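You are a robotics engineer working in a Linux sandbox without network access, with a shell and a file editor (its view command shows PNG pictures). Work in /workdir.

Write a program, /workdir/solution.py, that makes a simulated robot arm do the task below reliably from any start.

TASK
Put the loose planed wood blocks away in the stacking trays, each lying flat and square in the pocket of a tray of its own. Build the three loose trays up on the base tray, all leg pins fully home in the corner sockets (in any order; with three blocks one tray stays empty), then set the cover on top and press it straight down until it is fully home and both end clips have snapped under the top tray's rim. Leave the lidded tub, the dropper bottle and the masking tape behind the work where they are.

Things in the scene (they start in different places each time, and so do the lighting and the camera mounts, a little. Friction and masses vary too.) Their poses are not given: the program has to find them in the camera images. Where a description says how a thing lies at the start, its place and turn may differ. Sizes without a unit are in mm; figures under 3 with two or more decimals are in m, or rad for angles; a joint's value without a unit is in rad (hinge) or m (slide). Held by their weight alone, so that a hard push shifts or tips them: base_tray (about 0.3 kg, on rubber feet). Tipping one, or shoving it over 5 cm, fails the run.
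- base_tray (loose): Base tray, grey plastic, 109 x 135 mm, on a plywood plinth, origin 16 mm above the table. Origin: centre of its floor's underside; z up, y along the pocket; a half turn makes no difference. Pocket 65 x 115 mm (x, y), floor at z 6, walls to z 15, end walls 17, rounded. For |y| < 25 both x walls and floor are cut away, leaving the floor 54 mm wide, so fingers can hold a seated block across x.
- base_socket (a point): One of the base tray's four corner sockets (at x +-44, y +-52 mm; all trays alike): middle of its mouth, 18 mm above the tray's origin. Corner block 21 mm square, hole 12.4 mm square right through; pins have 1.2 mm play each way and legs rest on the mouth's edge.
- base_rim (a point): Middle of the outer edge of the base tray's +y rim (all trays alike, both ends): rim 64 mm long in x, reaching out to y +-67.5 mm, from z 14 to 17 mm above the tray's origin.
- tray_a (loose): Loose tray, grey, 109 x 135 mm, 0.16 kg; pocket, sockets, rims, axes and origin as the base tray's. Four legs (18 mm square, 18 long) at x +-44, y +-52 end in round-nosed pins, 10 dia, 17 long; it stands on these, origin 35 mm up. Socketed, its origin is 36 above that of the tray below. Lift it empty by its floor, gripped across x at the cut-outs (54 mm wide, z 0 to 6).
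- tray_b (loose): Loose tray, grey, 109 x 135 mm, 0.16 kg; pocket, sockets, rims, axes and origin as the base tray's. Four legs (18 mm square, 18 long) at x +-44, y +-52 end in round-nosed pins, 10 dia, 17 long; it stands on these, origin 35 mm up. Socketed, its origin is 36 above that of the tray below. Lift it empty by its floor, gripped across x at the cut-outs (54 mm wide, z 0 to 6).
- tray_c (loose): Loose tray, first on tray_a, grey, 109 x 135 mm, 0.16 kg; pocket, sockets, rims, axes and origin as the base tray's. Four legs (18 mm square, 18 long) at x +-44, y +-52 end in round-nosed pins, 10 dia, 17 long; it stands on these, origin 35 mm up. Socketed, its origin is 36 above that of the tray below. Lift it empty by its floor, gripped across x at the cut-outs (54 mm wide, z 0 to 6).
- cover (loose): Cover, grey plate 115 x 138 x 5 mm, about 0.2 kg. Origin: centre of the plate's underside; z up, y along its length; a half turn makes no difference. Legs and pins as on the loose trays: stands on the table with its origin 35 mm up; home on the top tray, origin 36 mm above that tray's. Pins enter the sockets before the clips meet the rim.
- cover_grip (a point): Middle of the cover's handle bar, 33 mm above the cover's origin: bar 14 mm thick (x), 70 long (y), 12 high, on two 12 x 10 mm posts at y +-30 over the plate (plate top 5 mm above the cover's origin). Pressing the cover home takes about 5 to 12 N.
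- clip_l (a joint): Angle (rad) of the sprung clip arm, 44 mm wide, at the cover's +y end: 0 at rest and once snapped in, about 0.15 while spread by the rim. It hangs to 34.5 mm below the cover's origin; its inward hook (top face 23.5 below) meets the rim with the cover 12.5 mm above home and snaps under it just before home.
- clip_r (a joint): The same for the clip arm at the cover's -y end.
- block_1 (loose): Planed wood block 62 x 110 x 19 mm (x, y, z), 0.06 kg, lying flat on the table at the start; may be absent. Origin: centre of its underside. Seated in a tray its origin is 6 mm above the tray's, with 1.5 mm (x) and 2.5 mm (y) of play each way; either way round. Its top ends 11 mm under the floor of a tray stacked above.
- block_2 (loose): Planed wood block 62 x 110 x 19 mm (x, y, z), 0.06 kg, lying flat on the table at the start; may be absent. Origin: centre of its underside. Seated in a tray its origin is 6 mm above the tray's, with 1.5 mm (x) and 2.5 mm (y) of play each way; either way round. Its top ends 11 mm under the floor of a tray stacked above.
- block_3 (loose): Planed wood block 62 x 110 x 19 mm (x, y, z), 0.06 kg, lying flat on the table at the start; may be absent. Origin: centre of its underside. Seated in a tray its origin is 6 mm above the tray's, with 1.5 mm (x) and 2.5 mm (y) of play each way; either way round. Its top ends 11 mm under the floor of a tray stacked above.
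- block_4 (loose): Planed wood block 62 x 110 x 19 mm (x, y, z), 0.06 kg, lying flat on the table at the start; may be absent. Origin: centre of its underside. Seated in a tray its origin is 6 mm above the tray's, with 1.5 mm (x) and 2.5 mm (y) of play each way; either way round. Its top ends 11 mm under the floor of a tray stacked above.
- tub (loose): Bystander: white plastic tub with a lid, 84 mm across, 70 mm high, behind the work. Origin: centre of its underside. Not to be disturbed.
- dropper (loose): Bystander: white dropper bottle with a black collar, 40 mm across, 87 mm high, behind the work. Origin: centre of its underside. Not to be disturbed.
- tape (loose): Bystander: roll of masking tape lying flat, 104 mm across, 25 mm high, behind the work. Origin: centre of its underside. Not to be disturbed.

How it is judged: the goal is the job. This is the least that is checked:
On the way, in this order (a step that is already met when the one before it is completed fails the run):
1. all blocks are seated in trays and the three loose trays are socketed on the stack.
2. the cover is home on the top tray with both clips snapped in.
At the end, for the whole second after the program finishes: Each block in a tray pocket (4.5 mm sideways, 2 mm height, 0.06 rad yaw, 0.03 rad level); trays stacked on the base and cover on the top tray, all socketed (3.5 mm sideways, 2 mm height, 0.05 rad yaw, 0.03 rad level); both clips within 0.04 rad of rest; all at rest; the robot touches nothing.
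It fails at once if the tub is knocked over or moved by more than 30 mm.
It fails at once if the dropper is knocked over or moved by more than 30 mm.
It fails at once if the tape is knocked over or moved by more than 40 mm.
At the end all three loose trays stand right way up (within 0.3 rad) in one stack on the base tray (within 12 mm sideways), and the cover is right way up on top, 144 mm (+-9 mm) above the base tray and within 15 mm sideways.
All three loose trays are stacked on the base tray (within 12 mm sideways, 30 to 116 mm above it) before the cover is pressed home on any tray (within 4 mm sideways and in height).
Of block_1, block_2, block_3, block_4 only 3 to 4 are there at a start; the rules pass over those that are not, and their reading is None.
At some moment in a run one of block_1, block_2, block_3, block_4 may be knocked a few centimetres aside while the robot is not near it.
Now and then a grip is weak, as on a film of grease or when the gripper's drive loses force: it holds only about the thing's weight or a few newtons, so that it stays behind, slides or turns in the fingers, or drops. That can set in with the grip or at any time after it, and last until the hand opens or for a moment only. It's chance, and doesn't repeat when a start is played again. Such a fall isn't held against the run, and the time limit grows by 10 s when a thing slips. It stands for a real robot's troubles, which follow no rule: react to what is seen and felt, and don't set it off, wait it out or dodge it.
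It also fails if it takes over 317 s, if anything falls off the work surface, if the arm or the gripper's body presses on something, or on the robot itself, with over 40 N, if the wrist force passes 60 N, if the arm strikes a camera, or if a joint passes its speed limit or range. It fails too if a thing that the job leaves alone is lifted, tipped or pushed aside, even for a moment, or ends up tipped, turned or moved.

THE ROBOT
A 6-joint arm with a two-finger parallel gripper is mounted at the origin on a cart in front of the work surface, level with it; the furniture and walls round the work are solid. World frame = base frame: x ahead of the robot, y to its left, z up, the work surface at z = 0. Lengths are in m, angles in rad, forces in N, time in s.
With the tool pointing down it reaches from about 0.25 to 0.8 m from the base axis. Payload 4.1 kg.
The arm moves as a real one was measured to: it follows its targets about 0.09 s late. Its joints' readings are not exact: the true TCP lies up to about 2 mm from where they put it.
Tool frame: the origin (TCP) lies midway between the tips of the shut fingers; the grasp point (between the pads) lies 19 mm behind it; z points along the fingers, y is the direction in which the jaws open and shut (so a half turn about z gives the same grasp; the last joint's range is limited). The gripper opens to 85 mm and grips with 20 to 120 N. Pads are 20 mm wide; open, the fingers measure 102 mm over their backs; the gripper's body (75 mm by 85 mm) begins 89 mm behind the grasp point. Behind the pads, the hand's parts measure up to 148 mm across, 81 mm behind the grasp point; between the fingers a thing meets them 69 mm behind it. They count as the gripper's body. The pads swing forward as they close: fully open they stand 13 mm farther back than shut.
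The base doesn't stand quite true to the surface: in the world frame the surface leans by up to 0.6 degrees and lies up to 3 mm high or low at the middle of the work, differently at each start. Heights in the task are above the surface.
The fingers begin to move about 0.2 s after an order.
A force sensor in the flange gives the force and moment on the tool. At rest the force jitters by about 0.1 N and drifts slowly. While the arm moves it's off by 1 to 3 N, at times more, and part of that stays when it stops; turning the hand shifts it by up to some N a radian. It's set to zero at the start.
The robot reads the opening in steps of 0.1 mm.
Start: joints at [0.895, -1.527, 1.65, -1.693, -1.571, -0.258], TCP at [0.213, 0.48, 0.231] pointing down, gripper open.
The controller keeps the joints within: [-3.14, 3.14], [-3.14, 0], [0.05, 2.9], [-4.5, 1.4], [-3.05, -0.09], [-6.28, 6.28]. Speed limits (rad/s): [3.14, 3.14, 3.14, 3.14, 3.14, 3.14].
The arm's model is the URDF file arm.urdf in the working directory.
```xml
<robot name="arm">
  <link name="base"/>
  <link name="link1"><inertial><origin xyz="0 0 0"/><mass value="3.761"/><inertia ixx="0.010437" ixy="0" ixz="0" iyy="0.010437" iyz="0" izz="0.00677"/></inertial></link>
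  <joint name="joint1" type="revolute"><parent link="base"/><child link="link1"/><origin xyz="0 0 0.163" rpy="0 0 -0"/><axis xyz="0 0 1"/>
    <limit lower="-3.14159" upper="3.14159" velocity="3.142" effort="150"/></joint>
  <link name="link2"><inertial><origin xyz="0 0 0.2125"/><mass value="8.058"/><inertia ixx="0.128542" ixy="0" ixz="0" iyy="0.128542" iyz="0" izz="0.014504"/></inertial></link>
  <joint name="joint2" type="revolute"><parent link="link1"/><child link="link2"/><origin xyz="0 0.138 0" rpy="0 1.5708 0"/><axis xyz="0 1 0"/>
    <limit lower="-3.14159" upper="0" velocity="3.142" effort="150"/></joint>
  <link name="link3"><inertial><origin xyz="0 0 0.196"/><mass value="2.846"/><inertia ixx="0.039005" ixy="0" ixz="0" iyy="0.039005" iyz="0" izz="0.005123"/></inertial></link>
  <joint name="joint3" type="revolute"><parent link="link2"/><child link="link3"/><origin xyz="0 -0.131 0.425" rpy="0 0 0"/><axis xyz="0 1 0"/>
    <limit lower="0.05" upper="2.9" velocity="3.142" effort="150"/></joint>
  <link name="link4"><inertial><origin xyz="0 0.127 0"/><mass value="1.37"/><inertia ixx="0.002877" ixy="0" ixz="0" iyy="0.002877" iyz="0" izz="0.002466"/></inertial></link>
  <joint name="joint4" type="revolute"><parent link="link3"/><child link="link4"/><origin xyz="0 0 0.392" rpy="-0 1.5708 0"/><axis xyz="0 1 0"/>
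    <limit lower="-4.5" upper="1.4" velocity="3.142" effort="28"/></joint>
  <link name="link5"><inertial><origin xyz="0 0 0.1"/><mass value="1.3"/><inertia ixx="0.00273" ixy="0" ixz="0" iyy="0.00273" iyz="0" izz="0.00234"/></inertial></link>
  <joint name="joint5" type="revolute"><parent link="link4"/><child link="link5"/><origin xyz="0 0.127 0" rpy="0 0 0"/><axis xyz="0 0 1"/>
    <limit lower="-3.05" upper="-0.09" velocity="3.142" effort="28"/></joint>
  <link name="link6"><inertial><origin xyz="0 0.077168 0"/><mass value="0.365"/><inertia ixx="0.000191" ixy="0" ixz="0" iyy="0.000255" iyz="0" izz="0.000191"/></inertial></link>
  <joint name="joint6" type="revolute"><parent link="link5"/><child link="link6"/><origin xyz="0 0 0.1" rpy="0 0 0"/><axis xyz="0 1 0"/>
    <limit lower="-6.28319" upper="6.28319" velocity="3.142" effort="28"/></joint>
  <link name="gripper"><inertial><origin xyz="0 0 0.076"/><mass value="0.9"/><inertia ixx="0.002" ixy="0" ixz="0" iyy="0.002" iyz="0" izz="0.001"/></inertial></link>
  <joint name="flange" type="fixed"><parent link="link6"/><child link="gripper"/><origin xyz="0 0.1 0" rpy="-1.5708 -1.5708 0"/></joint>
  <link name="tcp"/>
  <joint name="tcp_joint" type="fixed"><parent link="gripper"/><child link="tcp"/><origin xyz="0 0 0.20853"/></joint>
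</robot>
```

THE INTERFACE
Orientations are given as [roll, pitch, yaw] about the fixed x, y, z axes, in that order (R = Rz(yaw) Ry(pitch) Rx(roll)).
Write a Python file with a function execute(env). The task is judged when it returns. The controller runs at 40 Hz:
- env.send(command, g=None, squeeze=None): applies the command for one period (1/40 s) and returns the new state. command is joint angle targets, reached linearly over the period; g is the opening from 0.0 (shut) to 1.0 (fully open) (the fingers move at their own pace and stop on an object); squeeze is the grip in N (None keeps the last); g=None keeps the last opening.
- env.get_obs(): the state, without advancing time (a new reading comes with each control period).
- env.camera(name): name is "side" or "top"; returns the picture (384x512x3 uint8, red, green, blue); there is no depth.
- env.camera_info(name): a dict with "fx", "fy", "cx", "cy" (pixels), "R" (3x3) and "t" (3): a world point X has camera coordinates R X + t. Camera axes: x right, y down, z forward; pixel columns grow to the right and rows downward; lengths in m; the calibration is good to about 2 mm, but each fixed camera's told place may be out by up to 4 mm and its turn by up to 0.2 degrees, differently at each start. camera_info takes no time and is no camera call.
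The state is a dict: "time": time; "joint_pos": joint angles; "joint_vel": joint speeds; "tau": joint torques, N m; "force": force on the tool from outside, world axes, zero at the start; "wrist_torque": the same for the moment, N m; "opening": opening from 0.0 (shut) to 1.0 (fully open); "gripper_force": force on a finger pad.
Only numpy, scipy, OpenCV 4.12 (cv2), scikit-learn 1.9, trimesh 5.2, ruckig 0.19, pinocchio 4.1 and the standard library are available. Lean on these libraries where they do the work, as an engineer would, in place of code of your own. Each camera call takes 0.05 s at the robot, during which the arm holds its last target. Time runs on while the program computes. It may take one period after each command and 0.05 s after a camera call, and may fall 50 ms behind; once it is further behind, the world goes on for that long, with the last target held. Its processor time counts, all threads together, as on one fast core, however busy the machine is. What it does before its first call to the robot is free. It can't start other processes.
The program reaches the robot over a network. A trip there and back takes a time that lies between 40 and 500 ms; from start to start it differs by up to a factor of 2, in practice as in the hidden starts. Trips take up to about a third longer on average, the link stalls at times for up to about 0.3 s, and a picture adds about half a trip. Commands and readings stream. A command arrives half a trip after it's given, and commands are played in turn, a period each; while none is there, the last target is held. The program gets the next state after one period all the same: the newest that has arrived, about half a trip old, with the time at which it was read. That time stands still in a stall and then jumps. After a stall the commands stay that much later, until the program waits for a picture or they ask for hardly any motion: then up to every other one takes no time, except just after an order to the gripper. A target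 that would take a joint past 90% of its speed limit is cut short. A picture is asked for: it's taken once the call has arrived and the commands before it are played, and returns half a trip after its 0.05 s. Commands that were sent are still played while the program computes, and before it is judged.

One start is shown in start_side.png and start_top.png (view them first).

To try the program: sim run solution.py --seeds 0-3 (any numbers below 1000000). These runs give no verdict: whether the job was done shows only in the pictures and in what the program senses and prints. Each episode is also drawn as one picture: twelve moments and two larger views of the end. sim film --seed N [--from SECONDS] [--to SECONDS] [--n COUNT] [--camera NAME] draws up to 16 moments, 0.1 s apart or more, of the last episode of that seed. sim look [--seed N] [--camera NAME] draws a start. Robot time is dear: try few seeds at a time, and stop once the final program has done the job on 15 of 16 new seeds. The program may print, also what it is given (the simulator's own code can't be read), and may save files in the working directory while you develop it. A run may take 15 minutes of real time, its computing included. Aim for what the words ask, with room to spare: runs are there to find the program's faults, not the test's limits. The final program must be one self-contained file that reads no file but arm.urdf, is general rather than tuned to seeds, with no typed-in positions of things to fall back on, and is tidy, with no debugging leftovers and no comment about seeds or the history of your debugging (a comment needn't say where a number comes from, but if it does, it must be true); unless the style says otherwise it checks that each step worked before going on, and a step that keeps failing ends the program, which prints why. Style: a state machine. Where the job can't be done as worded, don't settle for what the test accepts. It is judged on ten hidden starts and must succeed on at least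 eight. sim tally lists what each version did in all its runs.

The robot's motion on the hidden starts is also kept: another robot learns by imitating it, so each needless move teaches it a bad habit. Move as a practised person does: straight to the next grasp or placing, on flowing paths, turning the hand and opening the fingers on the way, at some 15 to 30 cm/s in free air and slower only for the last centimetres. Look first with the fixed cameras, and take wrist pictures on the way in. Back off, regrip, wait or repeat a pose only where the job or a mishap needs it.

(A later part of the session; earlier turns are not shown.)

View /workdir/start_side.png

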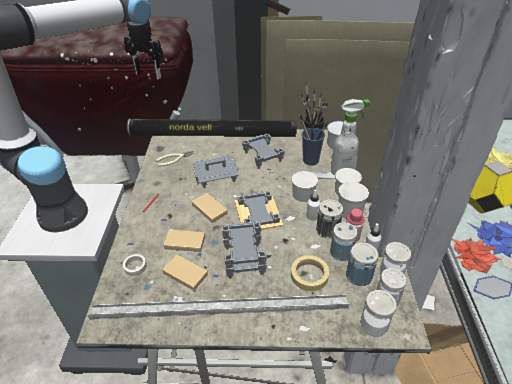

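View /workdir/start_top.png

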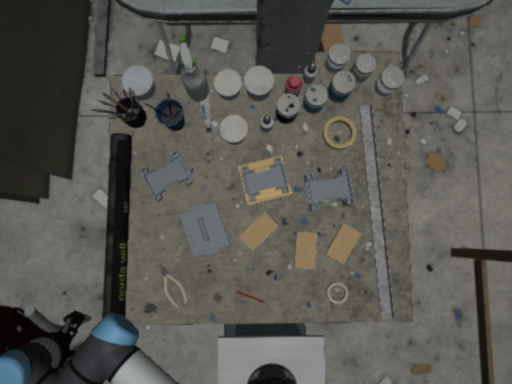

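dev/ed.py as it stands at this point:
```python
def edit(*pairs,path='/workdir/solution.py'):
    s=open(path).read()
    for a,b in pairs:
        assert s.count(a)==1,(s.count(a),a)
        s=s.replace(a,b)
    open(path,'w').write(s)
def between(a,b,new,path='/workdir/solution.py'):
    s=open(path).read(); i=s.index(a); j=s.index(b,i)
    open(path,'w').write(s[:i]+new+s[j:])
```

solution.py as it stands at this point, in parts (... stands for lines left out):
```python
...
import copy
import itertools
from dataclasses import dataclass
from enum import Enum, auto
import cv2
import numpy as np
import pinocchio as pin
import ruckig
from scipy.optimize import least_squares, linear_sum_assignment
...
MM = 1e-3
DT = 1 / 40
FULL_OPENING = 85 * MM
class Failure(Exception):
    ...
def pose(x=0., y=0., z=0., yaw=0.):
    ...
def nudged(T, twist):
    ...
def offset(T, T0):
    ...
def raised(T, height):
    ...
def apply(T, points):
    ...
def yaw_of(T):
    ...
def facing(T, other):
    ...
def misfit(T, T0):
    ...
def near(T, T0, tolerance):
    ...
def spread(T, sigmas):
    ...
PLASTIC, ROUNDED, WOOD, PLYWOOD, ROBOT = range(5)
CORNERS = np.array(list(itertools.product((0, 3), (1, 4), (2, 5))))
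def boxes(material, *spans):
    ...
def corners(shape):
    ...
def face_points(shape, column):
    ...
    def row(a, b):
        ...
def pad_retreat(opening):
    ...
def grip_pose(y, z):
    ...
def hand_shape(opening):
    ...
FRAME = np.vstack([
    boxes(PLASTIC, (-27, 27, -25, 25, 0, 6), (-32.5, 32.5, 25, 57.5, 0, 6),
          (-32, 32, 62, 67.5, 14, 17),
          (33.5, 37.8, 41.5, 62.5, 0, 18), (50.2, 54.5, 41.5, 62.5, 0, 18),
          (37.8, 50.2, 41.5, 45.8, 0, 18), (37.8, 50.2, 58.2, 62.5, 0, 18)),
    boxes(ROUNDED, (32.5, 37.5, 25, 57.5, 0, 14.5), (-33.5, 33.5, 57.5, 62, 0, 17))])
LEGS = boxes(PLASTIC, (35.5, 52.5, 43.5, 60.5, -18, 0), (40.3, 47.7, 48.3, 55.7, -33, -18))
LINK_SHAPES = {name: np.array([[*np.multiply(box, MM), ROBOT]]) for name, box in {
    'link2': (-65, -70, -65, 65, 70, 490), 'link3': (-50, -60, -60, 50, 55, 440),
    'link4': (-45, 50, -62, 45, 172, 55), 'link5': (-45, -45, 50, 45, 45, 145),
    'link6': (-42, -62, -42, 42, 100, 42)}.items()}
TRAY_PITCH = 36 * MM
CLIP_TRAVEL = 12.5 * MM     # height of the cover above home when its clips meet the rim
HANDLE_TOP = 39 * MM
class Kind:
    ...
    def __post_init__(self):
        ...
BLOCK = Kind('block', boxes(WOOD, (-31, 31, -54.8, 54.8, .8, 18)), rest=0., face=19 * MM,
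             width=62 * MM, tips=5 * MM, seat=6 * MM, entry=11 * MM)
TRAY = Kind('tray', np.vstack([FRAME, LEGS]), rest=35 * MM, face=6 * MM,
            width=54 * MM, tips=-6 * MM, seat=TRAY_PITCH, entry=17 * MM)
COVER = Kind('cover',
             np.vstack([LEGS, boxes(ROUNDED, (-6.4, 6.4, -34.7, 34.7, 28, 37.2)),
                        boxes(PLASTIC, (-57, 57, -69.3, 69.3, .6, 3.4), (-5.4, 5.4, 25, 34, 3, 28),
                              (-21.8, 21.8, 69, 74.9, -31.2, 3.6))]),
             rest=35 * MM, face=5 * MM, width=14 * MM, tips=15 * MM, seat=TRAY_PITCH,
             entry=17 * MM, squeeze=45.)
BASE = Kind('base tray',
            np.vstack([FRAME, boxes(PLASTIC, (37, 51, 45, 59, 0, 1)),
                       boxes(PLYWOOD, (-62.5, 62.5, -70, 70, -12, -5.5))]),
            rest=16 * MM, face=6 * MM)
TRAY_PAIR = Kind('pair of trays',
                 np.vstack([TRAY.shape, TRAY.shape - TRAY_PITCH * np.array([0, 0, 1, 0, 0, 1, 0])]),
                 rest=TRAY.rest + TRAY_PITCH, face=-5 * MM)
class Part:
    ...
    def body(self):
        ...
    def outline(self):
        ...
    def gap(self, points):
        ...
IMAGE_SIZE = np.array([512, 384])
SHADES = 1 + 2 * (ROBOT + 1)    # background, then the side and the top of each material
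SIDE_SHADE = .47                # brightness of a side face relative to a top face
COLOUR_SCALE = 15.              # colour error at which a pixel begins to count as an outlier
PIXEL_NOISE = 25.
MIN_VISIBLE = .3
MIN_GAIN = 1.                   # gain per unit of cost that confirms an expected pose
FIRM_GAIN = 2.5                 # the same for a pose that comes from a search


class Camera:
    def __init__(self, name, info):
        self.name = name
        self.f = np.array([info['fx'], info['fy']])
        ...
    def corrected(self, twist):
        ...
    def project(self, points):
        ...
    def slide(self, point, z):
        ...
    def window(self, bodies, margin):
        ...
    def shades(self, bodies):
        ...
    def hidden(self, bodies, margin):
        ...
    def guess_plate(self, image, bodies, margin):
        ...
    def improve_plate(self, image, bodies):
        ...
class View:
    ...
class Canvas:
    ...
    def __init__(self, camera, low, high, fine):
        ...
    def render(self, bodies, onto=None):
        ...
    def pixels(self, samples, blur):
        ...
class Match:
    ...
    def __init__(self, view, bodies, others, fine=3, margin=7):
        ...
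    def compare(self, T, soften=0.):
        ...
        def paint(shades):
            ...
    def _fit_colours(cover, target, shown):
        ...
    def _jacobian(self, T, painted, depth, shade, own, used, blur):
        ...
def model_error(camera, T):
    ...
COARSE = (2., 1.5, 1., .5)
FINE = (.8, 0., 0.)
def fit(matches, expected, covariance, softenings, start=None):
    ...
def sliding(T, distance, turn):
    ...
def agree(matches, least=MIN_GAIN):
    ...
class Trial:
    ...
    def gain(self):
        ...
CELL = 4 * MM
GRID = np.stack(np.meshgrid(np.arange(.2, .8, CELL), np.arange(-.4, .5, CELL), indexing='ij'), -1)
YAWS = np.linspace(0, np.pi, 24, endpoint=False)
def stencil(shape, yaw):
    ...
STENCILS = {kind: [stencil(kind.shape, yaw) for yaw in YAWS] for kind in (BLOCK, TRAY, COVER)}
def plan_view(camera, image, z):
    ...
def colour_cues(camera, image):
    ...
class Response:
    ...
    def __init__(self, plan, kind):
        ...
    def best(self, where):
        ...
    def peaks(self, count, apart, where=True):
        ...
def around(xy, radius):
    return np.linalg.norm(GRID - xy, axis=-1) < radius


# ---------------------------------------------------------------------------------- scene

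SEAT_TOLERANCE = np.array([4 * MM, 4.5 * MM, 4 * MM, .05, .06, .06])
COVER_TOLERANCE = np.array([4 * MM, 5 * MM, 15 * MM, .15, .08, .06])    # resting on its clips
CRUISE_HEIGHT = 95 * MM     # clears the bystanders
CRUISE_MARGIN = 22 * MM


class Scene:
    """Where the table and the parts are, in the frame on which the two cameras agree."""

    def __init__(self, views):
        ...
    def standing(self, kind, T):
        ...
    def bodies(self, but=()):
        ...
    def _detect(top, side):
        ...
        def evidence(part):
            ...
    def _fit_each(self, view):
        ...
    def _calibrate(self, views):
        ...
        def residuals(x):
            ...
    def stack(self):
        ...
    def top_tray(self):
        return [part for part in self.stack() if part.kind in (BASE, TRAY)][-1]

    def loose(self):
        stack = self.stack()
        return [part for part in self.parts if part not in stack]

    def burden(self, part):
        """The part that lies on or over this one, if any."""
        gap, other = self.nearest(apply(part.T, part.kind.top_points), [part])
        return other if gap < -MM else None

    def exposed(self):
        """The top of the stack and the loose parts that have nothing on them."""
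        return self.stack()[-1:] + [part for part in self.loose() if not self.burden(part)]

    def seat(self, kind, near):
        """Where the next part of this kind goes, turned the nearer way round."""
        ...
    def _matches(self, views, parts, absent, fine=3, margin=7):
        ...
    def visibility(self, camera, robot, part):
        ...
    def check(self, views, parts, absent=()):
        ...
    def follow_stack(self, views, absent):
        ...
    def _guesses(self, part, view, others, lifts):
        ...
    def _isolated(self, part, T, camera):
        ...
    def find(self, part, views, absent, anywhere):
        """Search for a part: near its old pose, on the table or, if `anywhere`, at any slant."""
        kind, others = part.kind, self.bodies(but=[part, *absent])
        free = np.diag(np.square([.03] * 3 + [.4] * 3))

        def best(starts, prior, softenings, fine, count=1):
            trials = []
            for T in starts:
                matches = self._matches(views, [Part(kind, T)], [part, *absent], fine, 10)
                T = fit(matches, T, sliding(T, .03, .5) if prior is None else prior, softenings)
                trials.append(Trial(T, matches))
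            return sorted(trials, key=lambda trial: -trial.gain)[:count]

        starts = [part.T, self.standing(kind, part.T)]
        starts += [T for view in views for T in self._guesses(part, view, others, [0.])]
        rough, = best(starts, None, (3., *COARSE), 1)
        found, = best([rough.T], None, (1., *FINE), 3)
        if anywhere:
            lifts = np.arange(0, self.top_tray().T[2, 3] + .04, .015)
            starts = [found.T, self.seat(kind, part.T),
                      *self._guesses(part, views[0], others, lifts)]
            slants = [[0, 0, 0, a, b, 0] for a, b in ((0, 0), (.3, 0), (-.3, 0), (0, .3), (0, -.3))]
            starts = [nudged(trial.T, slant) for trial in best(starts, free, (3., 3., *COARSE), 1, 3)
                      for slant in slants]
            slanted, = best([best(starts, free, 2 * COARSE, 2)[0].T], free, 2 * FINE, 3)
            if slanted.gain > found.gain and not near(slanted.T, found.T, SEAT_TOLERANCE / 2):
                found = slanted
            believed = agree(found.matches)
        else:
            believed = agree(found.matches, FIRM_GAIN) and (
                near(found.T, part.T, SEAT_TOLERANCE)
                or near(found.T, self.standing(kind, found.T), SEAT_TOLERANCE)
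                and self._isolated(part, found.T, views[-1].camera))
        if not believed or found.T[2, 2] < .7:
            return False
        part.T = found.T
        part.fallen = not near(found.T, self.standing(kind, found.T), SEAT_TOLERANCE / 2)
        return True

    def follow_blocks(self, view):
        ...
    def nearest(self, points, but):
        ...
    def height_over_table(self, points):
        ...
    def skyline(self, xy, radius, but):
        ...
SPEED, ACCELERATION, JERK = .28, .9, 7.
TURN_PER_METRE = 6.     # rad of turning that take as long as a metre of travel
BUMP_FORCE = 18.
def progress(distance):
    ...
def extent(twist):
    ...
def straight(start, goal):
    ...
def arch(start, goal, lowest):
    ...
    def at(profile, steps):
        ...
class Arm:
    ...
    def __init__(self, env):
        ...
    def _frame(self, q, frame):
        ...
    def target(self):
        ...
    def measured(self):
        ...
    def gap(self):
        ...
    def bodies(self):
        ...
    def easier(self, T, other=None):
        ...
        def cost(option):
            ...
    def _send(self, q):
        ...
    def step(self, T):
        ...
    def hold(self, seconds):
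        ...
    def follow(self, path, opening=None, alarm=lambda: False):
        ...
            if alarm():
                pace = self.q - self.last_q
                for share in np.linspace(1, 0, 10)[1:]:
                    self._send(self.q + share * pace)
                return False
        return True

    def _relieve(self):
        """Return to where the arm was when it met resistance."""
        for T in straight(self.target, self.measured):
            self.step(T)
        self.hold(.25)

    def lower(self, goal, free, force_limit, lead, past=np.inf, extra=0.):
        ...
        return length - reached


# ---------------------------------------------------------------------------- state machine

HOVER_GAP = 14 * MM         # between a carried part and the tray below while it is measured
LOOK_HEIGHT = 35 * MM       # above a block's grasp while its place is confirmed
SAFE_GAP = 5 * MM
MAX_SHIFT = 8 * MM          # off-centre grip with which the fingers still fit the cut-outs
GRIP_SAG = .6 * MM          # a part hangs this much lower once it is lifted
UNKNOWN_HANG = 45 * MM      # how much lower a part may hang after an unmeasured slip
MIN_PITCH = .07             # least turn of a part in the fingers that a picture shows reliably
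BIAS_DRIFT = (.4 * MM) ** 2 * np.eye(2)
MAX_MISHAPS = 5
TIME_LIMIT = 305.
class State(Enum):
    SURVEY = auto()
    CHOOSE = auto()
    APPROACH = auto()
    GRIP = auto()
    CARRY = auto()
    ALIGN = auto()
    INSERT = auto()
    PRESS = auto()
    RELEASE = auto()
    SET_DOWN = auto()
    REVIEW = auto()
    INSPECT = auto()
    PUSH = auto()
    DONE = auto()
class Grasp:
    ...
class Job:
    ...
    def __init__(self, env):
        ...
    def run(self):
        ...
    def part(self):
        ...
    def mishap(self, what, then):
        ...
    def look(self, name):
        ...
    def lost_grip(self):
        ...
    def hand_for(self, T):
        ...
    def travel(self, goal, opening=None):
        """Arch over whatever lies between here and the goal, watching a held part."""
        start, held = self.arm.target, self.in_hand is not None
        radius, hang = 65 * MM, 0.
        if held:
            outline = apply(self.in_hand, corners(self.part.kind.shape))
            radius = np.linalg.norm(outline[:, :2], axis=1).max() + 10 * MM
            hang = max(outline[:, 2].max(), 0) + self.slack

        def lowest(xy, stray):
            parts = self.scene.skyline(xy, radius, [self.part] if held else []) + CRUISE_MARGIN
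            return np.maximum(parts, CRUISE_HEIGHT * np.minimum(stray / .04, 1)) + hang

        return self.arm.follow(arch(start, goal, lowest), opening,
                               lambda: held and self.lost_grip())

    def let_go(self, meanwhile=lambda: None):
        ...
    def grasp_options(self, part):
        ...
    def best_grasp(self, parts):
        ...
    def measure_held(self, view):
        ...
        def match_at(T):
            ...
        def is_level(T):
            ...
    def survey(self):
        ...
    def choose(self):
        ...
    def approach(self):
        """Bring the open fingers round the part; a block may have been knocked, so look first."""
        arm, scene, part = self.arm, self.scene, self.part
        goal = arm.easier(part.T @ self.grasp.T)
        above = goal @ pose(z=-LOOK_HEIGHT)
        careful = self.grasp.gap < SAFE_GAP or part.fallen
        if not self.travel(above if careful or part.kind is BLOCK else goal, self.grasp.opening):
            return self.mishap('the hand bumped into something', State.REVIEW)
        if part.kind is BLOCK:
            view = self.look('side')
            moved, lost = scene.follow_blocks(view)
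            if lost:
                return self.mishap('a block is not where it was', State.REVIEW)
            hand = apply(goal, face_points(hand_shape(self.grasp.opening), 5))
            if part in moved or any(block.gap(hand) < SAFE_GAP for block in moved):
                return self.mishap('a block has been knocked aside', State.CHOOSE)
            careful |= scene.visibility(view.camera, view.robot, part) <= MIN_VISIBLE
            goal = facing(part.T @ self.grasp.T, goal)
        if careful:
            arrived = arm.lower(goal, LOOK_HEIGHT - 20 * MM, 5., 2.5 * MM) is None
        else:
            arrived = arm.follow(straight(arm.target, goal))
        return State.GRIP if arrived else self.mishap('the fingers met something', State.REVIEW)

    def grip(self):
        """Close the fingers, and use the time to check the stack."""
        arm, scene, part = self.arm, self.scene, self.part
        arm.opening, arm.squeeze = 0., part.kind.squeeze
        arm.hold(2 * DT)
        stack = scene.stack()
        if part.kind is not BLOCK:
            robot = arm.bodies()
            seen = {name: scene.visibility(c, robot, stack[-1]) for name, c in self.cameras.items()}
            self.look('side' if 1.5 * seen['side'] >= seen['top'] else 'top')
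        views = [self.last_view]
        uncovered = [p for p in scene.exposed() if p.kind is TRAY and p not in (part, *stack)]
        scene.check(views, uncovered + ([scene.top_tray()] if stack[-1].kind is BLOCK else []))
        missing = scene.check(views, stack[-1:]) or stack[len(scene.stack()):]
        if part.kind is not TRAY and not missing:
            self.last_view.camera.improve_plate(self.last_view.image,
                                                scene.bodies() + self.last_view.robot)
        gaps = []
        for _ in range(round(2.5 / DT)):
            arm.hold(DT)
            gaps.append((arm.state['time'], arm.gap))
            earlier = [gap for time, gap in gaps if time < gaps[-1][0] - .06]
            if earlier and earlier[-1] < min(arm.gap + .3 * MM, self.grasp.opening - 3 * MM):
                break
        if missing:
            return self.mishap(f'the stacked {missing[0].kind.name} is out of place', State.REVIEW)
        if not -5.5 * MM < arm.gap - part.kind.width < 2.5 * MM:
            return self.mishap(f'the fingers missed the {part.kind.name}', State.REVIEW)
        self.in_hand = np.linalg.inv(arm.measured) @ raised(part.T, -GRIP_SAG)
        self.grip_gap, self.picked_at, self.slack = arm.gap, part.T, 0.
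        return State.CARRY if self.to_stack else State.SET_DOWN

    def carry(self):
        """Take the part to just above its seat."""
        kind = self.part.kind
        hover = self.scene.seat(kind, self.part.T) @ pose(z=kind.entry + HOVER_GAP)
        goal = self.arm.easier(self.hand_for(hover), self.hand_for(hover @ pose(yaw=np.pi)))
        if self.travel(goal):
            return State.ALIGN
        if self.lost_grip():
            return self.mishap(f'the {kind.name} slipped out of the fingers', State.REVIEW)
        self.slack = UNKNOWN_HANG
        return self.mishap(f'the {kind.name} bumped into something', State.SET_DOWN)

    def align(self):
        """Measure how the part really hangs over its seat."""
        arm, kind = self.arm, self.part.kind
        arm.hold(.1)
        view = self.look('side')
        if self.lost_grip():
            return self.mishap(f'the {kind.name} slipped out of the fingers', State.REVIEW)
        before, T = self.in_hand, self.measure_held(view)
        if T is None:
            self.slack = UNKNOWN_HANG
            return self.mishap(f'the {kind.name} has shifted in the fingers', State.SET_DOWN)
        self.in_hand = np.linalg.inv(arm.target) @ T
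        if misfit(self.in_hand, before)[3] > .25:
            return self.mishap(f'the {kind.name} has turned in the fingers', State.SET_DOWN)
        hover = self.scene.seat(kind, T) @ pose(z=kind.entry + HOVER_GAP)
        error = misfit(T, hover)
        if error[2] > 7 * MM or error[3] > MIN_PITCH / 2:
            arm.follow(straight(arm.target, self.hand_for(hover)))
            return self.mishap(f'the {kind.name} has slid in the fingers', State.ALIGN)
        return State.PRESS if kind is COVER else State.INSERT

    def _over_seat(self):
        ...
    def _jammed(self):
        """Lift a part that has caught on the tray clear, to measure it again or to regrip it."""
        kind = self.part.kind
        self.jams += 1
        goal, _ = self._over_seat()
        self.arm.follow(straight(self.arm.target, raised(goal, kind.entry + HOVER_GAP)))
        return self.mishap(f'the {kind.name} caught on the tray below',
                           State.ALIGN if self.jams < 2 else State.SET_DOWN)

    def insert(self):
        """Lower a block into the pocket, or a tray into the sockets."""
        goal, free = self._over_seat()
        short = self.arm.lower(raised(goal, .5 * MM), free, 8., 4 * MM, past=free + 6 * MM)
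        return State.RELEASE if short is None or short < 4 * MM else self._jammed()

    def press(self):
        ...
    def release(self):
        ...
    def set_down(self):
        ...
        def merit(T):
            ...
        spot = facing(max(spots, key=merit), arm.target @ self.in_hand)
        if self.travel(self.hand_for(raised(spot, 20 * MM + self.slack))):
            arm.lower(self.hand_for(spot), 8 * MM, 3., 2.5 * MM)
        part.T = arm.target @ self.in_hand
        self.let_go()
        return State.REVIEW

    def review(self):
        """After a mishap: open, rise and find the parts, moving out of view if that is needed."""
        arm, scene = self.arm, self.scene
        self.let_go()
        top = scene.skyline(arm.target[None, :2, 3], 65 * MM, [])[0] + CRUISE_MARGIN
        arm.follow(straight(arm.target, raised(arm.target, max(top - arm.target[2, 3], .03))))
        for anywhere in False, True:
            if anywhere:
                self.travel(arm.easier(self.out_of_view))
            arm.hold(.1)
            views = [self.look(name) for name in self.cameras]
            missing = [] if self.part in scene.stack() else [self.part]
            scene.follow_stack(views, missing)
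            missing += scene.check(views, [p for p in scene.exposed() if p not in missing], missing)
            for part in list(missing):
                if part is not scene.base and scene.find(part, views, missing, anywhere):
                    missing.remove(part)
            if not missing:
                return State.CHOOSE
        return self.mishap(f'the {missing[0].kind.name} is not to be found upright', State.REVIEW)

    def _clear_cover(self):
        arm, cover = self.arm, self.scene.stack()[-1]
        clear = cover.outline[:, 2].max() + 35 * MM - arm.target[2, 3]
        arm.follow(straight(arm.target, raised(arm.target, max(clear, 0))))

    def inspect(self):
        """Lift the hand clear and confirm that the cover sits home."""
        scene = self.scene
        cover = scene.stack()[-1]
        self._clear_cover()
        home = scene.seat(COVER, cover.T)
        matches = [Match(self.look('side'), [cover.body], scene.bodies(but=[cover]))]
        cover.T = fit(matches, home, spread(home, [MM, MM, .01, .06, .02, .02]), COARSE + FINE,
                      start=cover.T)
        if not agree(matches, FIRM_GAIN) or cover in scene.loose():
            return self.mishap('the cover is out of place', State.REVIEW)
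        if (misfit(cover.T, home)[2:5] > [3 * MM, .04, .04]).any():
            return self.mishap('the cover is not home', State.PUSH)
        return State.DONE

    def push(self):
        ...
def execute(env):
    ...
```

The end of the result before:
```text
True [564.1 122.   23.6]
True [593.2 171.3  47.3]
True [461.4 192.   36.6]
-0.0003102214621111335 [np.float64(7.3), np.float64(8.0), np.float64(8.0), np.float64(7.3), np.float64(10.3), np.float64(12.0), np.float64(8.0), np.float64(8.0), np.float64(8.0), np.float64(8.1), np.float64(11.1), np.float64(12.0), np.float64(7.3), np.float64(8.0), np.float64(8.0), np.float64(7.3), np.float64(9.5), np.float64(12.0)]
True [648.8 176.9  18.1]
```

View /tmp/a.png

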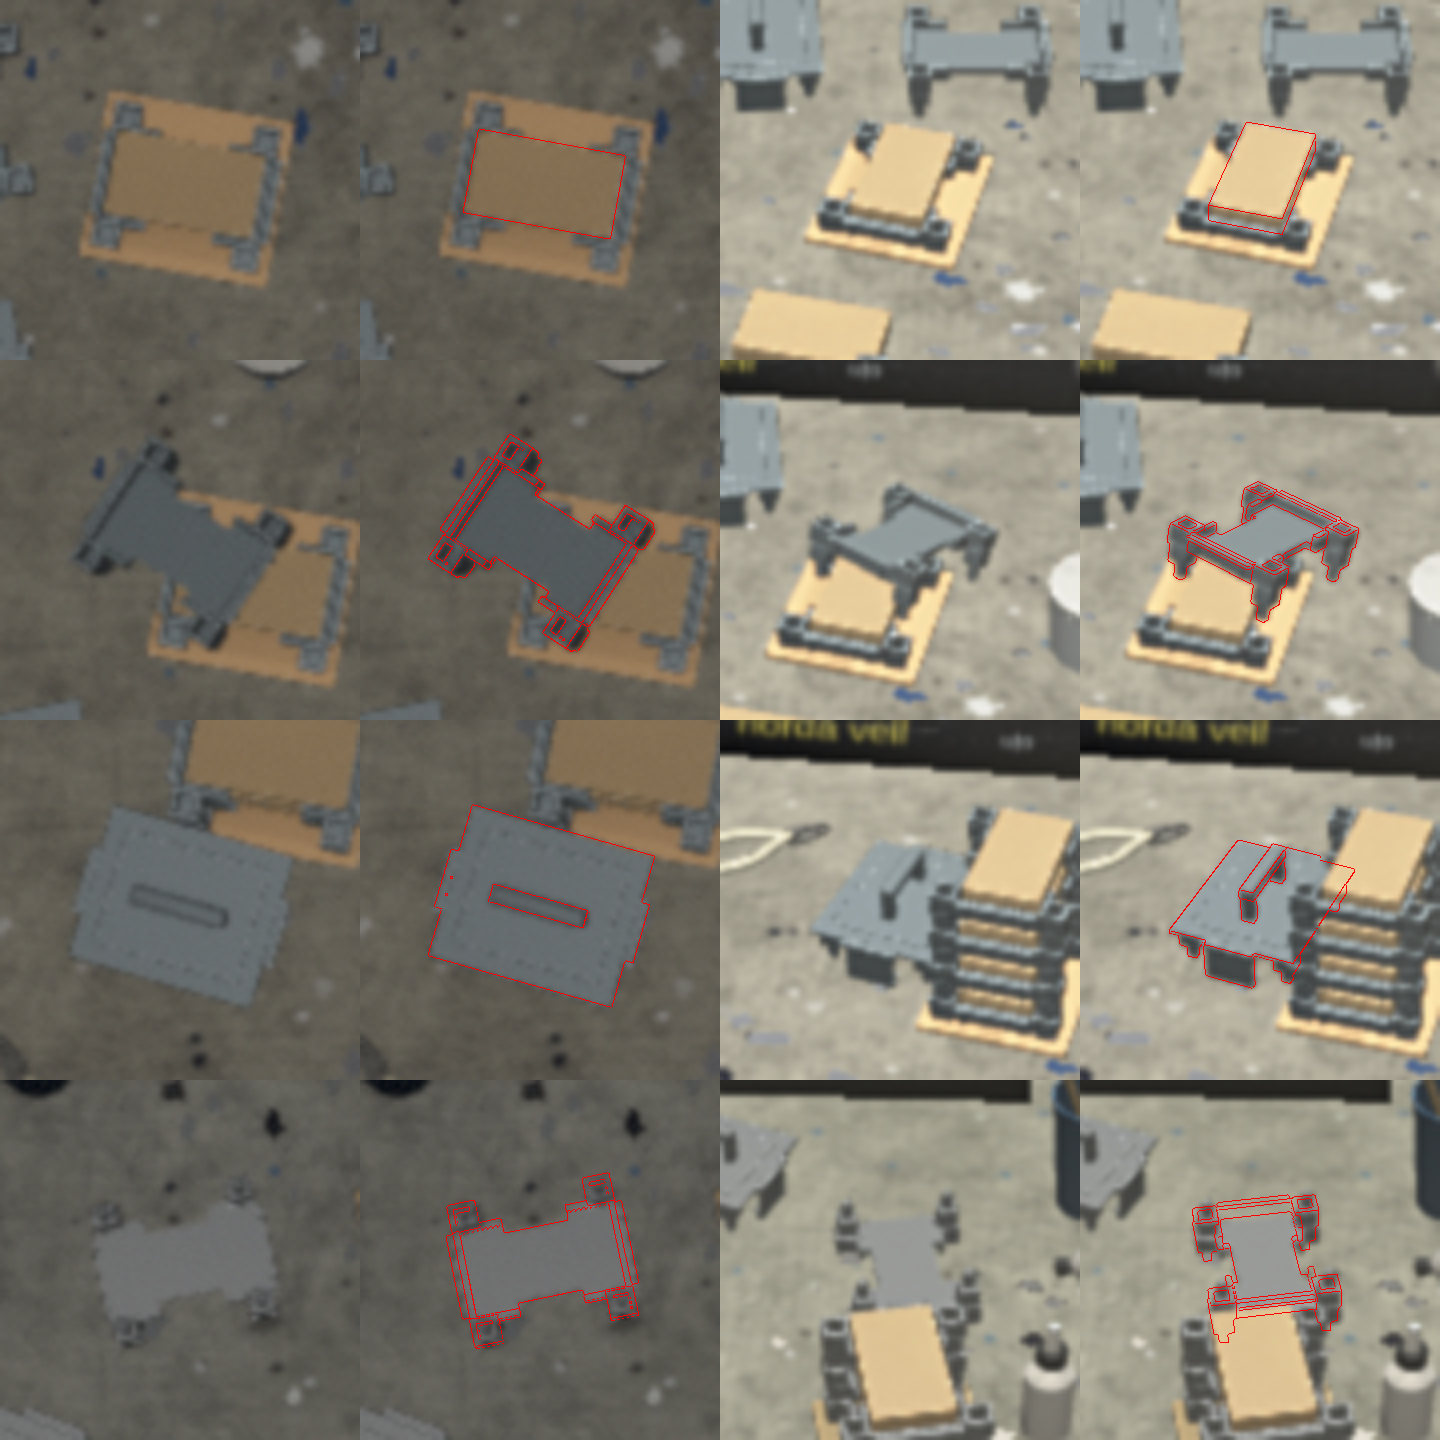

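```bash
cd /workdir; python - <<'E'
import sys; sys.path.insert(0,'dev')
from ed import *
between("    def review(self)","    def _clear_cover",'''    def _account_for_parts(self, views, anywhere):
        """Bring the scene up to date; return a part that cannot be found, if there is one."""
        scene, part = self.scene, self.part
        handled = [] if part in scene.stack() else [part]
        scene.follow_stack(views, handled)
        if handled and not scene.find(part, views, handled, anywhere):
            return part
        scene.follow_stack(views, [])
        missing = scene.check(views, [p for p in scene.exposed() if p not in handled])
        while missing and missing[0] is not scene.base and scene.find(missing[0], views, missing,
                                                                      anywhere):
            missing.pop(0)
        return missing[0] if missing else None

    def review(self):
        """After a mishap: let go, rise and find the parts, moving out of view if need be."""
        arm = self.arm
        self.let_go()
        clear = self.scene.skyline(arm.target[None, :2, 3], HAND_RADIUS, [])[0] + CRUISE_MARGIN
        arm.rise(max(clear - arm.target[2, 3], 30 * MM))
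        arm.opening = FULL_OPENING
        for anywhere in False, True:
            if anywhere:
                self.travel(arm.easier(self.out_of_view))
            arm.hold(.1)
            lost = self._account_for_parts([self.look(name) for name in self.cameras], anywhere)
            if not lost:
                return State.CHOOSE
        return self.mishap(f'the {lost.kind.name} cannot be found', State.REVIEW)

''')
between("    def _clear_cover","        home = scene.seat(COVER, cover.T)",'''    def inspect(self):
        """Lift the hand clear and confirm that the cover sits home."""
        arm, scene = self.arm, self.scene
        cover = scene.stack()[-1]
        arm.rise(max(cover.outline[:, 2].max() + 35 * MM - arm.target[2, 3], 0))
''')
between("    def burden(self","    def exposed",'''    def burden(self, part):
        """The loose part that lies on or over this one, if any."""
        points = apply(part.T, part.kind.top_points)
        return next((p for p in self.loose() if p is not part and p.gap(points) < -3 * MM), None)

''')
edit(("    def _relieve(self):",'''    def move(self, goal):
        return self.follow(straight(self.target, goal))

    def rise(self, height):
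        return self.move(raised(self.target, height))

    def _relieve(self):'''),
("arm.follow(straight(arm.target, goal))","arm.move(goal)"),
("arm.follow(straight(arm.target, self.hand_for(hover)))","arm.move(self.hand_for(hover))"),
("self.arm.follow(straight(self.arm.target, raised(goal, kind.entry + HOVER_GAP)))","self.arm.move(raised(goal, kind.entry + HOVER_GAP))"),
("radius, hang = 65 * MM, 0.","radius, hang = HAND_RADIUS, 0."),
("SAFE_GAP = 5 * MM\n","HAND_RADIUS = 65 * MM\nSAFE_GAP = 5 * MM           # room beside the fingers that allows a brisk approach\n"),
("if (misfit(cover.T, home)[2:5] > [3 * MM, .04, .04]).any():","if cover.T[2, 3] > home[2, 3] + 3 * MM or misfit(cover.T, home)[3:5].max() > .04:"),
("short is None or short < 4 * MM else","short is None or short < self.part.kind.entry / 2 else"),
("""        self.grip_gap, self.picked_at, self.slack = arm.gap, part.T, 0.
""","""        self.grip_gap, self.picked_at, self.slack = arm.gap, part.T, 0.
        self._ease_out()
"""),
("    def carry(self):",'''    def _ease_out(self):
        """Draw a part that has landed against another away from it, so that it lifts freely."""
        part = self.part
        gap, other = self.scene.nearest(apply(part.T, part.kind.top_points), [part])
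        if gap < 2 * MM:
            away = part.T[:2, 3] - other.T[:2, 3]
            away *= (10 * MM - gap) / np.linalg.norm(away)
            self.arm.move(pose(*away, 3 * MM) @ self.arm.target)

    def carry(self):'''),
("""        self.in_hand = np.linalg.inv(arm.target) @ T
""","""        self.in_hand = np.linalg.inv(arm.target) @ T
        view.robot.append((np.c_[kind.shape[:, :6], np.full(len(kind.shape), ROBOT)], T))
"""),
("""            slants = [[0, 0, 0, a, b, 0] for a, b in ((0, 0), (.3, 0), (-.3, 0), (0, .3), (0, -.3))]
            starts = [nudged(trial.T, slant) for trial in best(starts, free, (3., 3., *COARSE), 1, 3)
                      for slant in slants]
""","""            likely = [trial.T for trial in best(starts, free, (3., 3., *COARSE), 1, 3)]
            starts = [nudged(T, [0, 0, 0, *slant, 0]) for T in likely for slant in SLANTS]
            if kind is not BLOCK:
                starts += [T @ pose(z=kind.face) @ np.diag([-1, 1, -1, 1]) for T in likely]
"""),
("""            believed = agree(found.matches)
        else:
            believed = agree(found.matches, FIRM_GAIN) and (""","""            believed = agree(found.matches, 2 * MIN_GAIN)
            if believed and found.T[2, 2] < .7:
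                raise Failure(f'the {kind.name} has fallen over and cannot be righted')
        else:
            believed = agree(found.matches, FIRM_GAIN) and ("""),
("""        if not believed or found.T[2, 2] < .7:
            return False
        part.T = found.T
        part.fallen = not near(found.T, self.standing(kind, found.T), SEAT_TOLERANCE / 2)
        return True
""","""        if believed:
            part.T = found.T
            part.fallen = not near(found.T, self.standing(kind, found.T), SEAT_TOLERANCE / 2)
        return believed
"""),
("CRUISE_HEIGHT =","SLANTS = (0, 0), (.3, 0), (-.3, 0), (0, .3), (0, -.3)\nCRUISE_HEIGHT ="),
("FIRM_GAIN = 2.5 ","FIRM_GAIN = 3.  "),
)
E
sed -n '/^class Job/,$p' solution.py; awk 'length>100{print FILENAME": "FNR}' solution.py
```

```text
class Job:
    """Each state is a method that does one step, checks it and returns the next state."""

    def __init__(self, env):
        self.env, self.arm = env, Arm(env)
        self.cameras = {name: Camera(name, env.camera_info(name)) for name in ('top', 'side')}
        self.out_of_view = self.arm.target
        self.bias_covariance = (3 * MM) ** 2 * np.eye(2)
        self.scene = self.grasp = self.last_view = None
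        self.to_stack = True        # False while a part is only being moved out of the way
        self.in_hand = None         # pose of the held part in the TCP frame
        self.slack = 0.             # how much lower than that it may hang
        self.grip_gap = self.picked_at = None
        self.jams = self.mishaps = self.most_stacked = 0

    def run(self):
        state = State.SURVEY
        while state is not State.DONE:
            if self.arm.state['time'] > TIME_LIMIT:
                raise Failure('time has run out')
            state = getattr(self, state.name.lower())()

    # Helpers

    @property
    def part(self):
        return self.grasp.part

    def mishap(self, what, then):
        print(f"{self.arm.state['time']:.1f} s: {what}")
        self.mishaps += 1
        if self.mishaps > MAX_MISHAPS:
            raise Failure(f'this step keeps failing, last because {what}')
        return then

    def look(self, name):
        image = self.env.camera(name)
        self.arm.state = self.env.get_obs()
        if name == 'side':
            image = cv2.GaussianBlur(image, (0, 0), .6)     # takes out its sharpening halo
        self.last_view = View(self.cameras[name], image, self.arm.bodies())
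        return self.last_view

    def lost_grip(self):
        return self.arm.gap < self.grip_gap - 5 * MM

    def hand_for(self, T):
        """The TCP pose that puts the held part at T."""
        return T @ np.linalg.inv(self.in_hand)

    def travel(self, goal, opening=None):
        """Arch over whatever lies between here and the goal, watching a held part."""
        start, held = self.arm.target, self.in_hand is not None
        radius, hang = HAND_RADIUS, 0.
        if held:
            outline = apply(self.in_hand, corners(self.part.kind.shape))
            radius = np.linalg.norm(outline[:, :2], axis=1).max() + 10 * MM
            hang = max(outline[:, 2].max(), 0) + self.slack

        def lowest(xy, stray):
            parts = self.scene.skyline(xy, radius, [self.part] if held else []) + CRUISE_MARGIN
            return np.maximum(parts, CRUISE_HEIGHT * np.minimum(stray / .04, 1)) + hang

        return self.arm.follow(arch(start, goal, lowest), opening,
                               lambda: held and self.lost_grip())

    def let_go(self, meanwhile=lambda: None):
        self.arm.opening = self.arm.opening or min(self.arm.gap + 20 * MM, FULL_OPENING)
        self.in_hand = None
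        self.arm.hold(2 * DT)
        meanwhile()
        self.arm.hold(.25)

    def grasp_options(self, part):
        """Ways to take the part, best first, each with the room it leaves."""
        kind, scene = part.kind, self.scene
        burden = scene.burden(part)
        shifts = (0, 8, -8, 22, -22, 38, -38) if kind is BLOCK else (0, 8, -8)
        for shift, lift, play in itertools.product(shifts, (0, 4), (22, 16, 10)):
            T = grip_pose(shift * MM, kind.tips + lift * MM - pad_retreat(kind.width))
            opening = kind.width + play * MM
            if burden:
                yield Grasp(part, T, opening, -np.inf, burden)
                return
            points = apply(part.T @ T, face_points(hand_shape(opening), 5))
            swing = pad_retreat(opening) - pad_retreat(kind.width)
            if scene.height_over_table(points) - swing > 2 * MM:
                yield Grasp(part, T, opening, *scene.nearest(points, [part]))

    def best_grasp(self, parts):
        """The first roomy, central grasp on any of the parts, or else the best one there is."""
        tried = []
        for part in parts:
            for grasp in self.grasp_options(part):
                if grasp.gap > SAFE_GAP and abs(grasp.T[1, 3]) <= MAX_SHIFT:
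                    return grasp
                tried.append(grasp)
        if not tried:
            raise Failure(f'the {parts[0].kind.name} lies so that it cannot be gripped')
        return max(tried, key=lambda g: (g.gap > MM and abs(g.T[1, 3]) <= MAX_SHIFT,
                                         min(g.gap, SAFE_GAP)))

    def measure_held(self, view):
        """Pose of the held part, or None if it cannot be made out.

        One camera cannot tell height from distance, so the height is taken from the arm unless
        the part is further off than the arm's bias explains: then it has slid down in the grip.
        """
        expected = self.arm.target @ self.in_hand
        # The fingers centre the part across, but along it the bias at the pick is carried over.
        effect = np.eye(2) - np.outer(expected[:2, 1], self.picked_at[:2, 1])
        scatter = effect @ self.bias_covariance @ effect.T + MM ** 2 * np.eye(2)

        def match_at(T):
            return Match(view, [(self.part.kind.shape, T)], self.scene.bodies(but=[self.part]))

        lever = expected[:3, 3] - (self.arm.target @ pose(z=-15 * MM))[:3, 3]
        pitching = np.r_[np.cross(expected[:3, 0], lever), expected[:3, 0]]
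        sinking = np.r_[0, 0, -1, 0, 0, 0]
        firm = spread(expected, [0, 0, .1 * MM, .002, .004, .006])
        firm[:2, :2] += scatter
        sunk = firm + np.outer(.02 * sinking, .02 * sinking)
        turned = sunk + np.outer(.3 * pitching, .3 * pitching)

        def is_level(T):
            return misfit(T, expected)[3] < MIN_PITCH

        match, wide = match_at(expected), firm.copy()
        wide[:2, :2] += 2 * scatter
        T = fit([match], expected, wide, COARSE + FINE)
        error = offset(T, expected)[:2]
        if (agree([match], FIRM_GAIN) and error @ np.linalg.solve(scatter, error) < 10
                and is_level(fit([match], expected, turned, FINE, start=T))):
            gain = self.bias_covariance @ effect.T @ np.linalg.inv(scatter)
            self.arm.bias[:2] += gain @ error
            self.bias_covariance += BIAS_DRIFT - gain @ effect @ self.bias_covariance
            return T
        trials = []
        for sink, pitch in itertools.product((0, 10 * MM), (0, .25, -.25, .6, -.6)):
            start = nudged(expected, sink * sinking + pitch * pitching)
            matches = [match_at(start)]
            trials.append(Trial(fit(matches, expected, turned, 2 * COARSE + FINE, start), matches))
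        best = max(trials, key=lambda trial: trial.gain)
        if is_level(best.T):
            best.T = fit(best.matches, expected, sunk, FINE, start=best.T)
        return best.T if agree(best.matches, FIRM_GAIN) else None

    # States

    def survey(self):
        """Find all parts with both cameras."""
        views = [self.look(name) for name in self.cameras]
        self.scene = Scene(views)
        self.cameras = {view.camera.name: view.camera for view in views}
        if self.scene.check(views, self.scene.exposed()):
            return self.mishap('the cameras disagree on where the parts are', State.SURVEY)
        return State.CHOOSE

    def choose(self):
        """Decide from the scene which part to move next, and how to grip it."""
        scene = self.scene
        stack, loose, top = scene.stack(), scene.loose(), scene.top_tray()
        if len(stack) > self.most_stacked:
            self.most_stacked, self.mishaps = len(stack), 0
        if not loose:
            return State.INSPECT
        order = (BLOCK, TRAY, COVER) if stack[-1] is top else (TRAY, COVER)
        wanted = next((kind for kind in order if any(p.kind is kind for p in loose)), None)
        if wanted is None or stack[-1].kind is COVER:
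            raise Failure('a part is left over with no place for it')
        rim = apply(top.T, top.kind.top_points)
        parts = ([part for part in loose if part.gap(rim) < 0]
                 or [part for part in loose if part.kind is wanted])
        # Keep to an unfinished part. Otherwise the nearest go first, while the stack is too low
        # to be in the hand's way.
        parts.sort(key=lambda part: (not self.grasp or part is not self.part,
                                     np.linalg.norm(part.T[:2, 3] - top.T[:2, 3])))
        grasp = self.best_grasp(parts)
        if grasp.gap < MM and grasp.obstacle in loose:
            grasp = self.best_grasp([grasp.obstacle])
        if grasp.gap < MM:
            raise Failure(f'there is no room to grip the {grasp.part.kind.name}')
        self.grasp, self.jams = grasp, 0
        self.to_stack = grasp.part in parts and grasp.part.kind is wanted and (
            abs(grasp.T[1, 3]) <= MAX_SHIFT)
        return State.APPROACH

    def approach(self):
        """Bring the open fingers round the part; a block may have been knocked, so look first."""
        arm, scene, part = self.arm, self.scene, self.part
        goal = arm.easier(part.T @ self.grasp.T)
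        above = goal @ pose(z=-LOOK_HEIGHT)
        careful = self.grasp.gap < SAFE_GAP or part.fallen
        if not self.travel(above if careful or part.kind is BLOCK else goal, self.grasp.opening):
            return self.mishap('the hand bumped into something', State.REVIEW)
        if part.kind is BLOCK:
            view = self.look('side')
            moved, lost = scene.follow_blocks(view)
            if lost:
                return self.mishap('a block is not where it was', State.REVIEW)
            hand = apply(goal, face_points(hand_shape(self.grasp.opening), 5))
            if part in moved or any(block.gap(hand) < SAFE_GAP for block in moved):
                return self.mishap('a block has been knocked aside', State.CHOOSE)
            careful |= scene.visibility(view.camera, view.robot, part) <= MIN_VISIBLE
            goal = facing(part.T @ self.grasp.T, goal)
        if careful:
            arrived = arm.lower(goal, LOOK_HEIGHT - 20 * MM, 5., 2.5 * MM) is None
        else:
            arrived = arm.move(goal)
        return State.GRIP if arrived else self.mishap('the fingers met something', State.REVIEW)

    def grip(self):
        """Close the fingers, and use the time to check the stack."""
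        arm, scene, part = self.arm, self.scene, self.part
        arm.opening, arm.squeeze = 0., part.kind.squeeze
        arm.hold(2 * DT)
        stack = scene.stack()
        if part.kind is not BLOCK:
            robot = arm.bodies()
            seen = {name: scene.visibility(c, robot, stack[-1]) for name, c in self.cameras.items()}
            self.look('side' if 1.5 * seen['side'] >= seen['top'] else 'top')
        views = [self.last_view]
        uncovered = [p for p in scene.exposed() if p.kind is TRAY and p not in (part, *stack)]
        scene.check(views, uncovered + ([scene.top_tray()] if stack[-1].kind is BLOCK else []))
        missing = scene.check(views, stack[-1:]) or stack[len(scene.stack()):]
        if part.kind is not TRAY and not missing:
            self.last_view.camera.improve_plate(self.last_view.image,
                                                scene.bodies() + self.last_view.robot)
        gaps = []
        for _ in range(round(2.5 / DT)):
            arm.hold(DT)
            gaps.append((arm.state['time'], arm.gap))
            earlier = [gap for time, gap in gaps if time < gaps[-1][0] - .06]
            if earlier and earlier[-1] < min(arm.gap + .3 * MM, self.grasp.opening - 3 * MM):
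                break
        if missing:
            return self.mishap(f'the stacked {missing[0].kind.name} is out of place', State.REVIEW)
        if not -5.5 * MM < arm.gap - part.kind.width < 2.5 * MM:
            return self.mishap(f'the fingers missed the {part.kind.name}', State.REVIEW)
        self.in_hand = np.linalg.inv(arm.measured) @ raised(part.T, -GRIP_SAG)
        self.grip_gap, self.picked_at, self.slack = arm.gap, part.T, 0.
        self._ease_out()
        return State.CARRY if self.to_stack else State.SET_DOWN

    def _ease_out(self):
        """Draw a part that has landed against another away from it, so that it lifts freely."""
        part = self.part
        gap, other = self.scene.nearest(apply(part.T, part.kind.top_points), [part])
        if gap < 2 * MM:
            away = part.T[:2, 3] - other.T[:2, 3]
            away *= (10 * MM - gap) / np.linalg.norm(away)
            self.arm.move(pose(*away, 3 * MM) @ self.arm.target)

    def carry(self):
        """Take the part to just above its seat."""
        kind = self.part.kind
        hover = self.scene.seat(kind, self.part.T) @ pose(z=kind.entry + HOVER_GAP)
        goal = self.arm.easier(self.hand_for(hover), self.hand_for(hover @ pose(yaw=np.pi)))
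        if self.travel(goal):
            return State.ALIGN
        if self.lost_grip():
            return self.mishap(f'the {kind.name} slipped out of the fingers', State.REVIEW)
        self.slack = UNKNOWN_HANG
        return self.mishap(f'the {kind.name} bumped into something', State.SET_DOWN)

    def align(self):
        """Measure how the part really hangs over its seat."""
        arm, kind = self.arm, self.part.kind
        arm.hold(.1)
        view = self.look('side')
        if self.lost_grip():
            return self.mishap(f'the {kind.name} slipped out of the fingers', State.REVIEW)
        before, T = self.in_hand, self.measure_held(view)
        if T is None:
            self.slack = UNKNOWN_HANG
            return self.mishap(f'the {kind.name} has shifted in the fingers', State.SET_DOWN)
        self.in_hand = np.linalg.inv(arm.target) @ T
        view.robot.append((np.c_[kind.shape[:, :6], np.full(len(kind.shape), ROBOT)], T))
        if misfit(self.in_hand, before)[3] > .25:
            return self.mishap(f'the {kind.name} has turned in the fingers', State.SET_DOWN)
        hover = self.scene.seat(kind, T) @ pose(z=kind.entry + HOVER_GAP)
        error = misfit(T, hover)
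        if error[2] > 7 * MM or error[3] > MIN_PITCH / 2:
            arm.move(self.hand_for(hover))
            return self.mishap(f'the {kind.name} has slid in the fingers', State.ALIGN)
        return State.PRESS if kind is COVER else State.INSERT

    def _over_seat(self):
        """The TCP pose that seats the held part, and the free way down before it meets the tray."""
        T = self.arm.target @ self.in_hand
        seat = self.scene.seat(self.part.kind, T)
        return self.hand_for(seat), T[2, 3] - seat[2, 3] - self.part.kind.entry

    def _jammed(self):
        """Lift a part that has caught on the tray clear, to measure it again or to regrip it."""
        kind = self.part.kind
        self.jams += 1
        goal, _ = self._over_seat()
        self.arm.move(raised(goal, kind.entry + HOVER_GAP))
        return self.mishap(f'the {kind.name} caught on the tray below',
                           State.ALIGN if self.jams < 2 else State.SET_DOWN)

    def insert(self):
        """Lower a block into the pocket, or a tray into the sockets."""
        goal, free = self._over_seat()
        short = self.arm.lower(raised(goal, .5 * MM), free, 8., 4 * MM, past=free + 6 * MM)
        return State.RELEASE if short is None or short < self.part.kind.entry / 2 else self._jammed()

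    def press(self):
        """Push the cover past its clips until it stands hard on the top tray."""
        goal, free = self._over_seat()
        short = self.arm.lower(goal, free, 18., 3.5 * MM, extra=COVER.tips)
        # Once a clip may have caught, lifting would pull the tray along: let go and look instead.
        return State.RELEASE if short is None or short < CLIP_TRAVEL else self._jammed()

    def release(self):
        """Leave the part in its seat, and note any block that has been knocked meanwhile."""
        self.part.T = self.scene.seat(self.part.kind, self.arm.target @ self.in_hand)
        self.let_go(meanwhile=lambda: self.scene.follow_blocks(self.last_view))
        return State.CHOOSE

    def set_down(self):
        """Put the held part on a place that was clear at the start, to be gripped afresh."""
        arm, scene, part = self.arm, self.scene, self.part
        reach = face_points(hand_shape(FULL_OPENING), 5) * [1, 1, -1]

        def merit(T):
            points = np.vstack([part.kind.top_points * [1, 1, 0], reach[:, [1, 0, 2]]])
            room = scene.nearest(apply(T, points), [part])[0]
            return min(room, 10 * MM), -np.linalg.norm(T[:2, 3] - arm.target[:2, 3])

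        spots = [scene.standing(part.kind, spot.T) for spot in scene.clear_spots
                 if part.kind is BLOCK or spot.kind is not BLOCK]
        spot = facing(max(spots, key=merit), arm.target @ self.in_hand)
        if self.travel(self.hand_for(raised(spot, 20 * MM + self.slack))):
            arm.lower(self.hand_for(spot), 8 * MM, 3., 2.5 * MM)
        part.T = arm.target @ self.in_hand
        self.let_go()
        return State.REVIEW

    def _account_for_parts(self, views, anywhere):
        """Bring the scene up to date; return a part that cannot be found, if there is one."""
        scene, part = self.scene, self.part
        handled = [] if part in scene.stack() else [part]
        scene.follow_stack(views, handled)
        if handled and not scene.find(part, views, handled, anywhere):
            return part
        scene.follow_stack(views, [])
        missing = scene.check(views, [p for p in scene.exposed() if p not in handled])
        while missing and missing[0] is not scene.base and scene.find(missing[0], views, missing,
                                                                      anywhere):
            missing.pop(0)
        return missing[0] if missing else None

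    def review(self):
        """After a mishap: let go, rise and find the parts, moving out of view if need be."""
        arm = self.arm
        self.let_go()
        clear = self.scene.skyline(arm.target[None, :2, 3], HAND_RADIUS, [])[0] + CRUISE_MARGIN
        arm.rise(max(clear - arm.target[2, 3], 30 * MM))
        arm.opening = FULL_OPENING
        for anywhere in False, True:
            if anywhere:
                self.travel(arm.easier(self.out_of_view))
            arm.hold(.1)
            lost = self._account_for_parts([self.look(name) for name in self.cameras], anywhere)
            if not lost:
                return State.CHOOSE
        return self.mishap(f'the {lost.kind.name} cannot be found', State.REVIEW)

    def inspect(self):
        """Lift the hand clear and confirm that the cover sits home."""
        arm, scene = self.arm, self.scene
        cover = scene.stack()[-1]
        arm.rise(max(cover.outline[:, 2].max() + 35 * MM - arm.target[2, 3], 0))
        home = scene.seat(COVER, cover.T)
        matches = [Match(self.look('side'), [cover.body], scene.bodies(but=[cover]))]
        cover.T = fit(matches, home, spread(home, [MM, MM, .01, .06, .02, .02]), COARSE + FINE,
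                      start=cover.T)
        if not agree(matches, FIRM_GAIN) or cover in scene.loose():
            return self.mishap('the cover is out of place', State.REVIEW)
        if cover.T[2, 3] > home[2, 3] + 3 * MM or misfit(cover.T, home)[3:5].max() > .04:
            return self.mishap('the cover is not home', State.PUSH)
        return State.DONE

    def push(self):
        """Press on the handle of a cover that is in its sockets, with the fingers shut."""
        arm = self.arm
        home = self.scene.seat(COVER, self.part.T)
        goal = arm.easier(home @ grip_pose(0, HANDLE_TOP))
        self.travel(raised(goal, CLIP_TRAVEL + HOVER_GAP), opening=0.)
        arm.hold(.5)
        arm.lower(goal, HOVER_GAP - 4 * MM, 22., 3 * MM, extra=6 * MM)
        return State.INSPECT


def execute(env):
    try:
        Job(env).run()
        print('Done: the blocks are packed, the trays stacked and the cover is home.')
    except Failure as failure:
        print(f'Stopped: {failure}.')
solution.py: 418
solution.py: 1309
```

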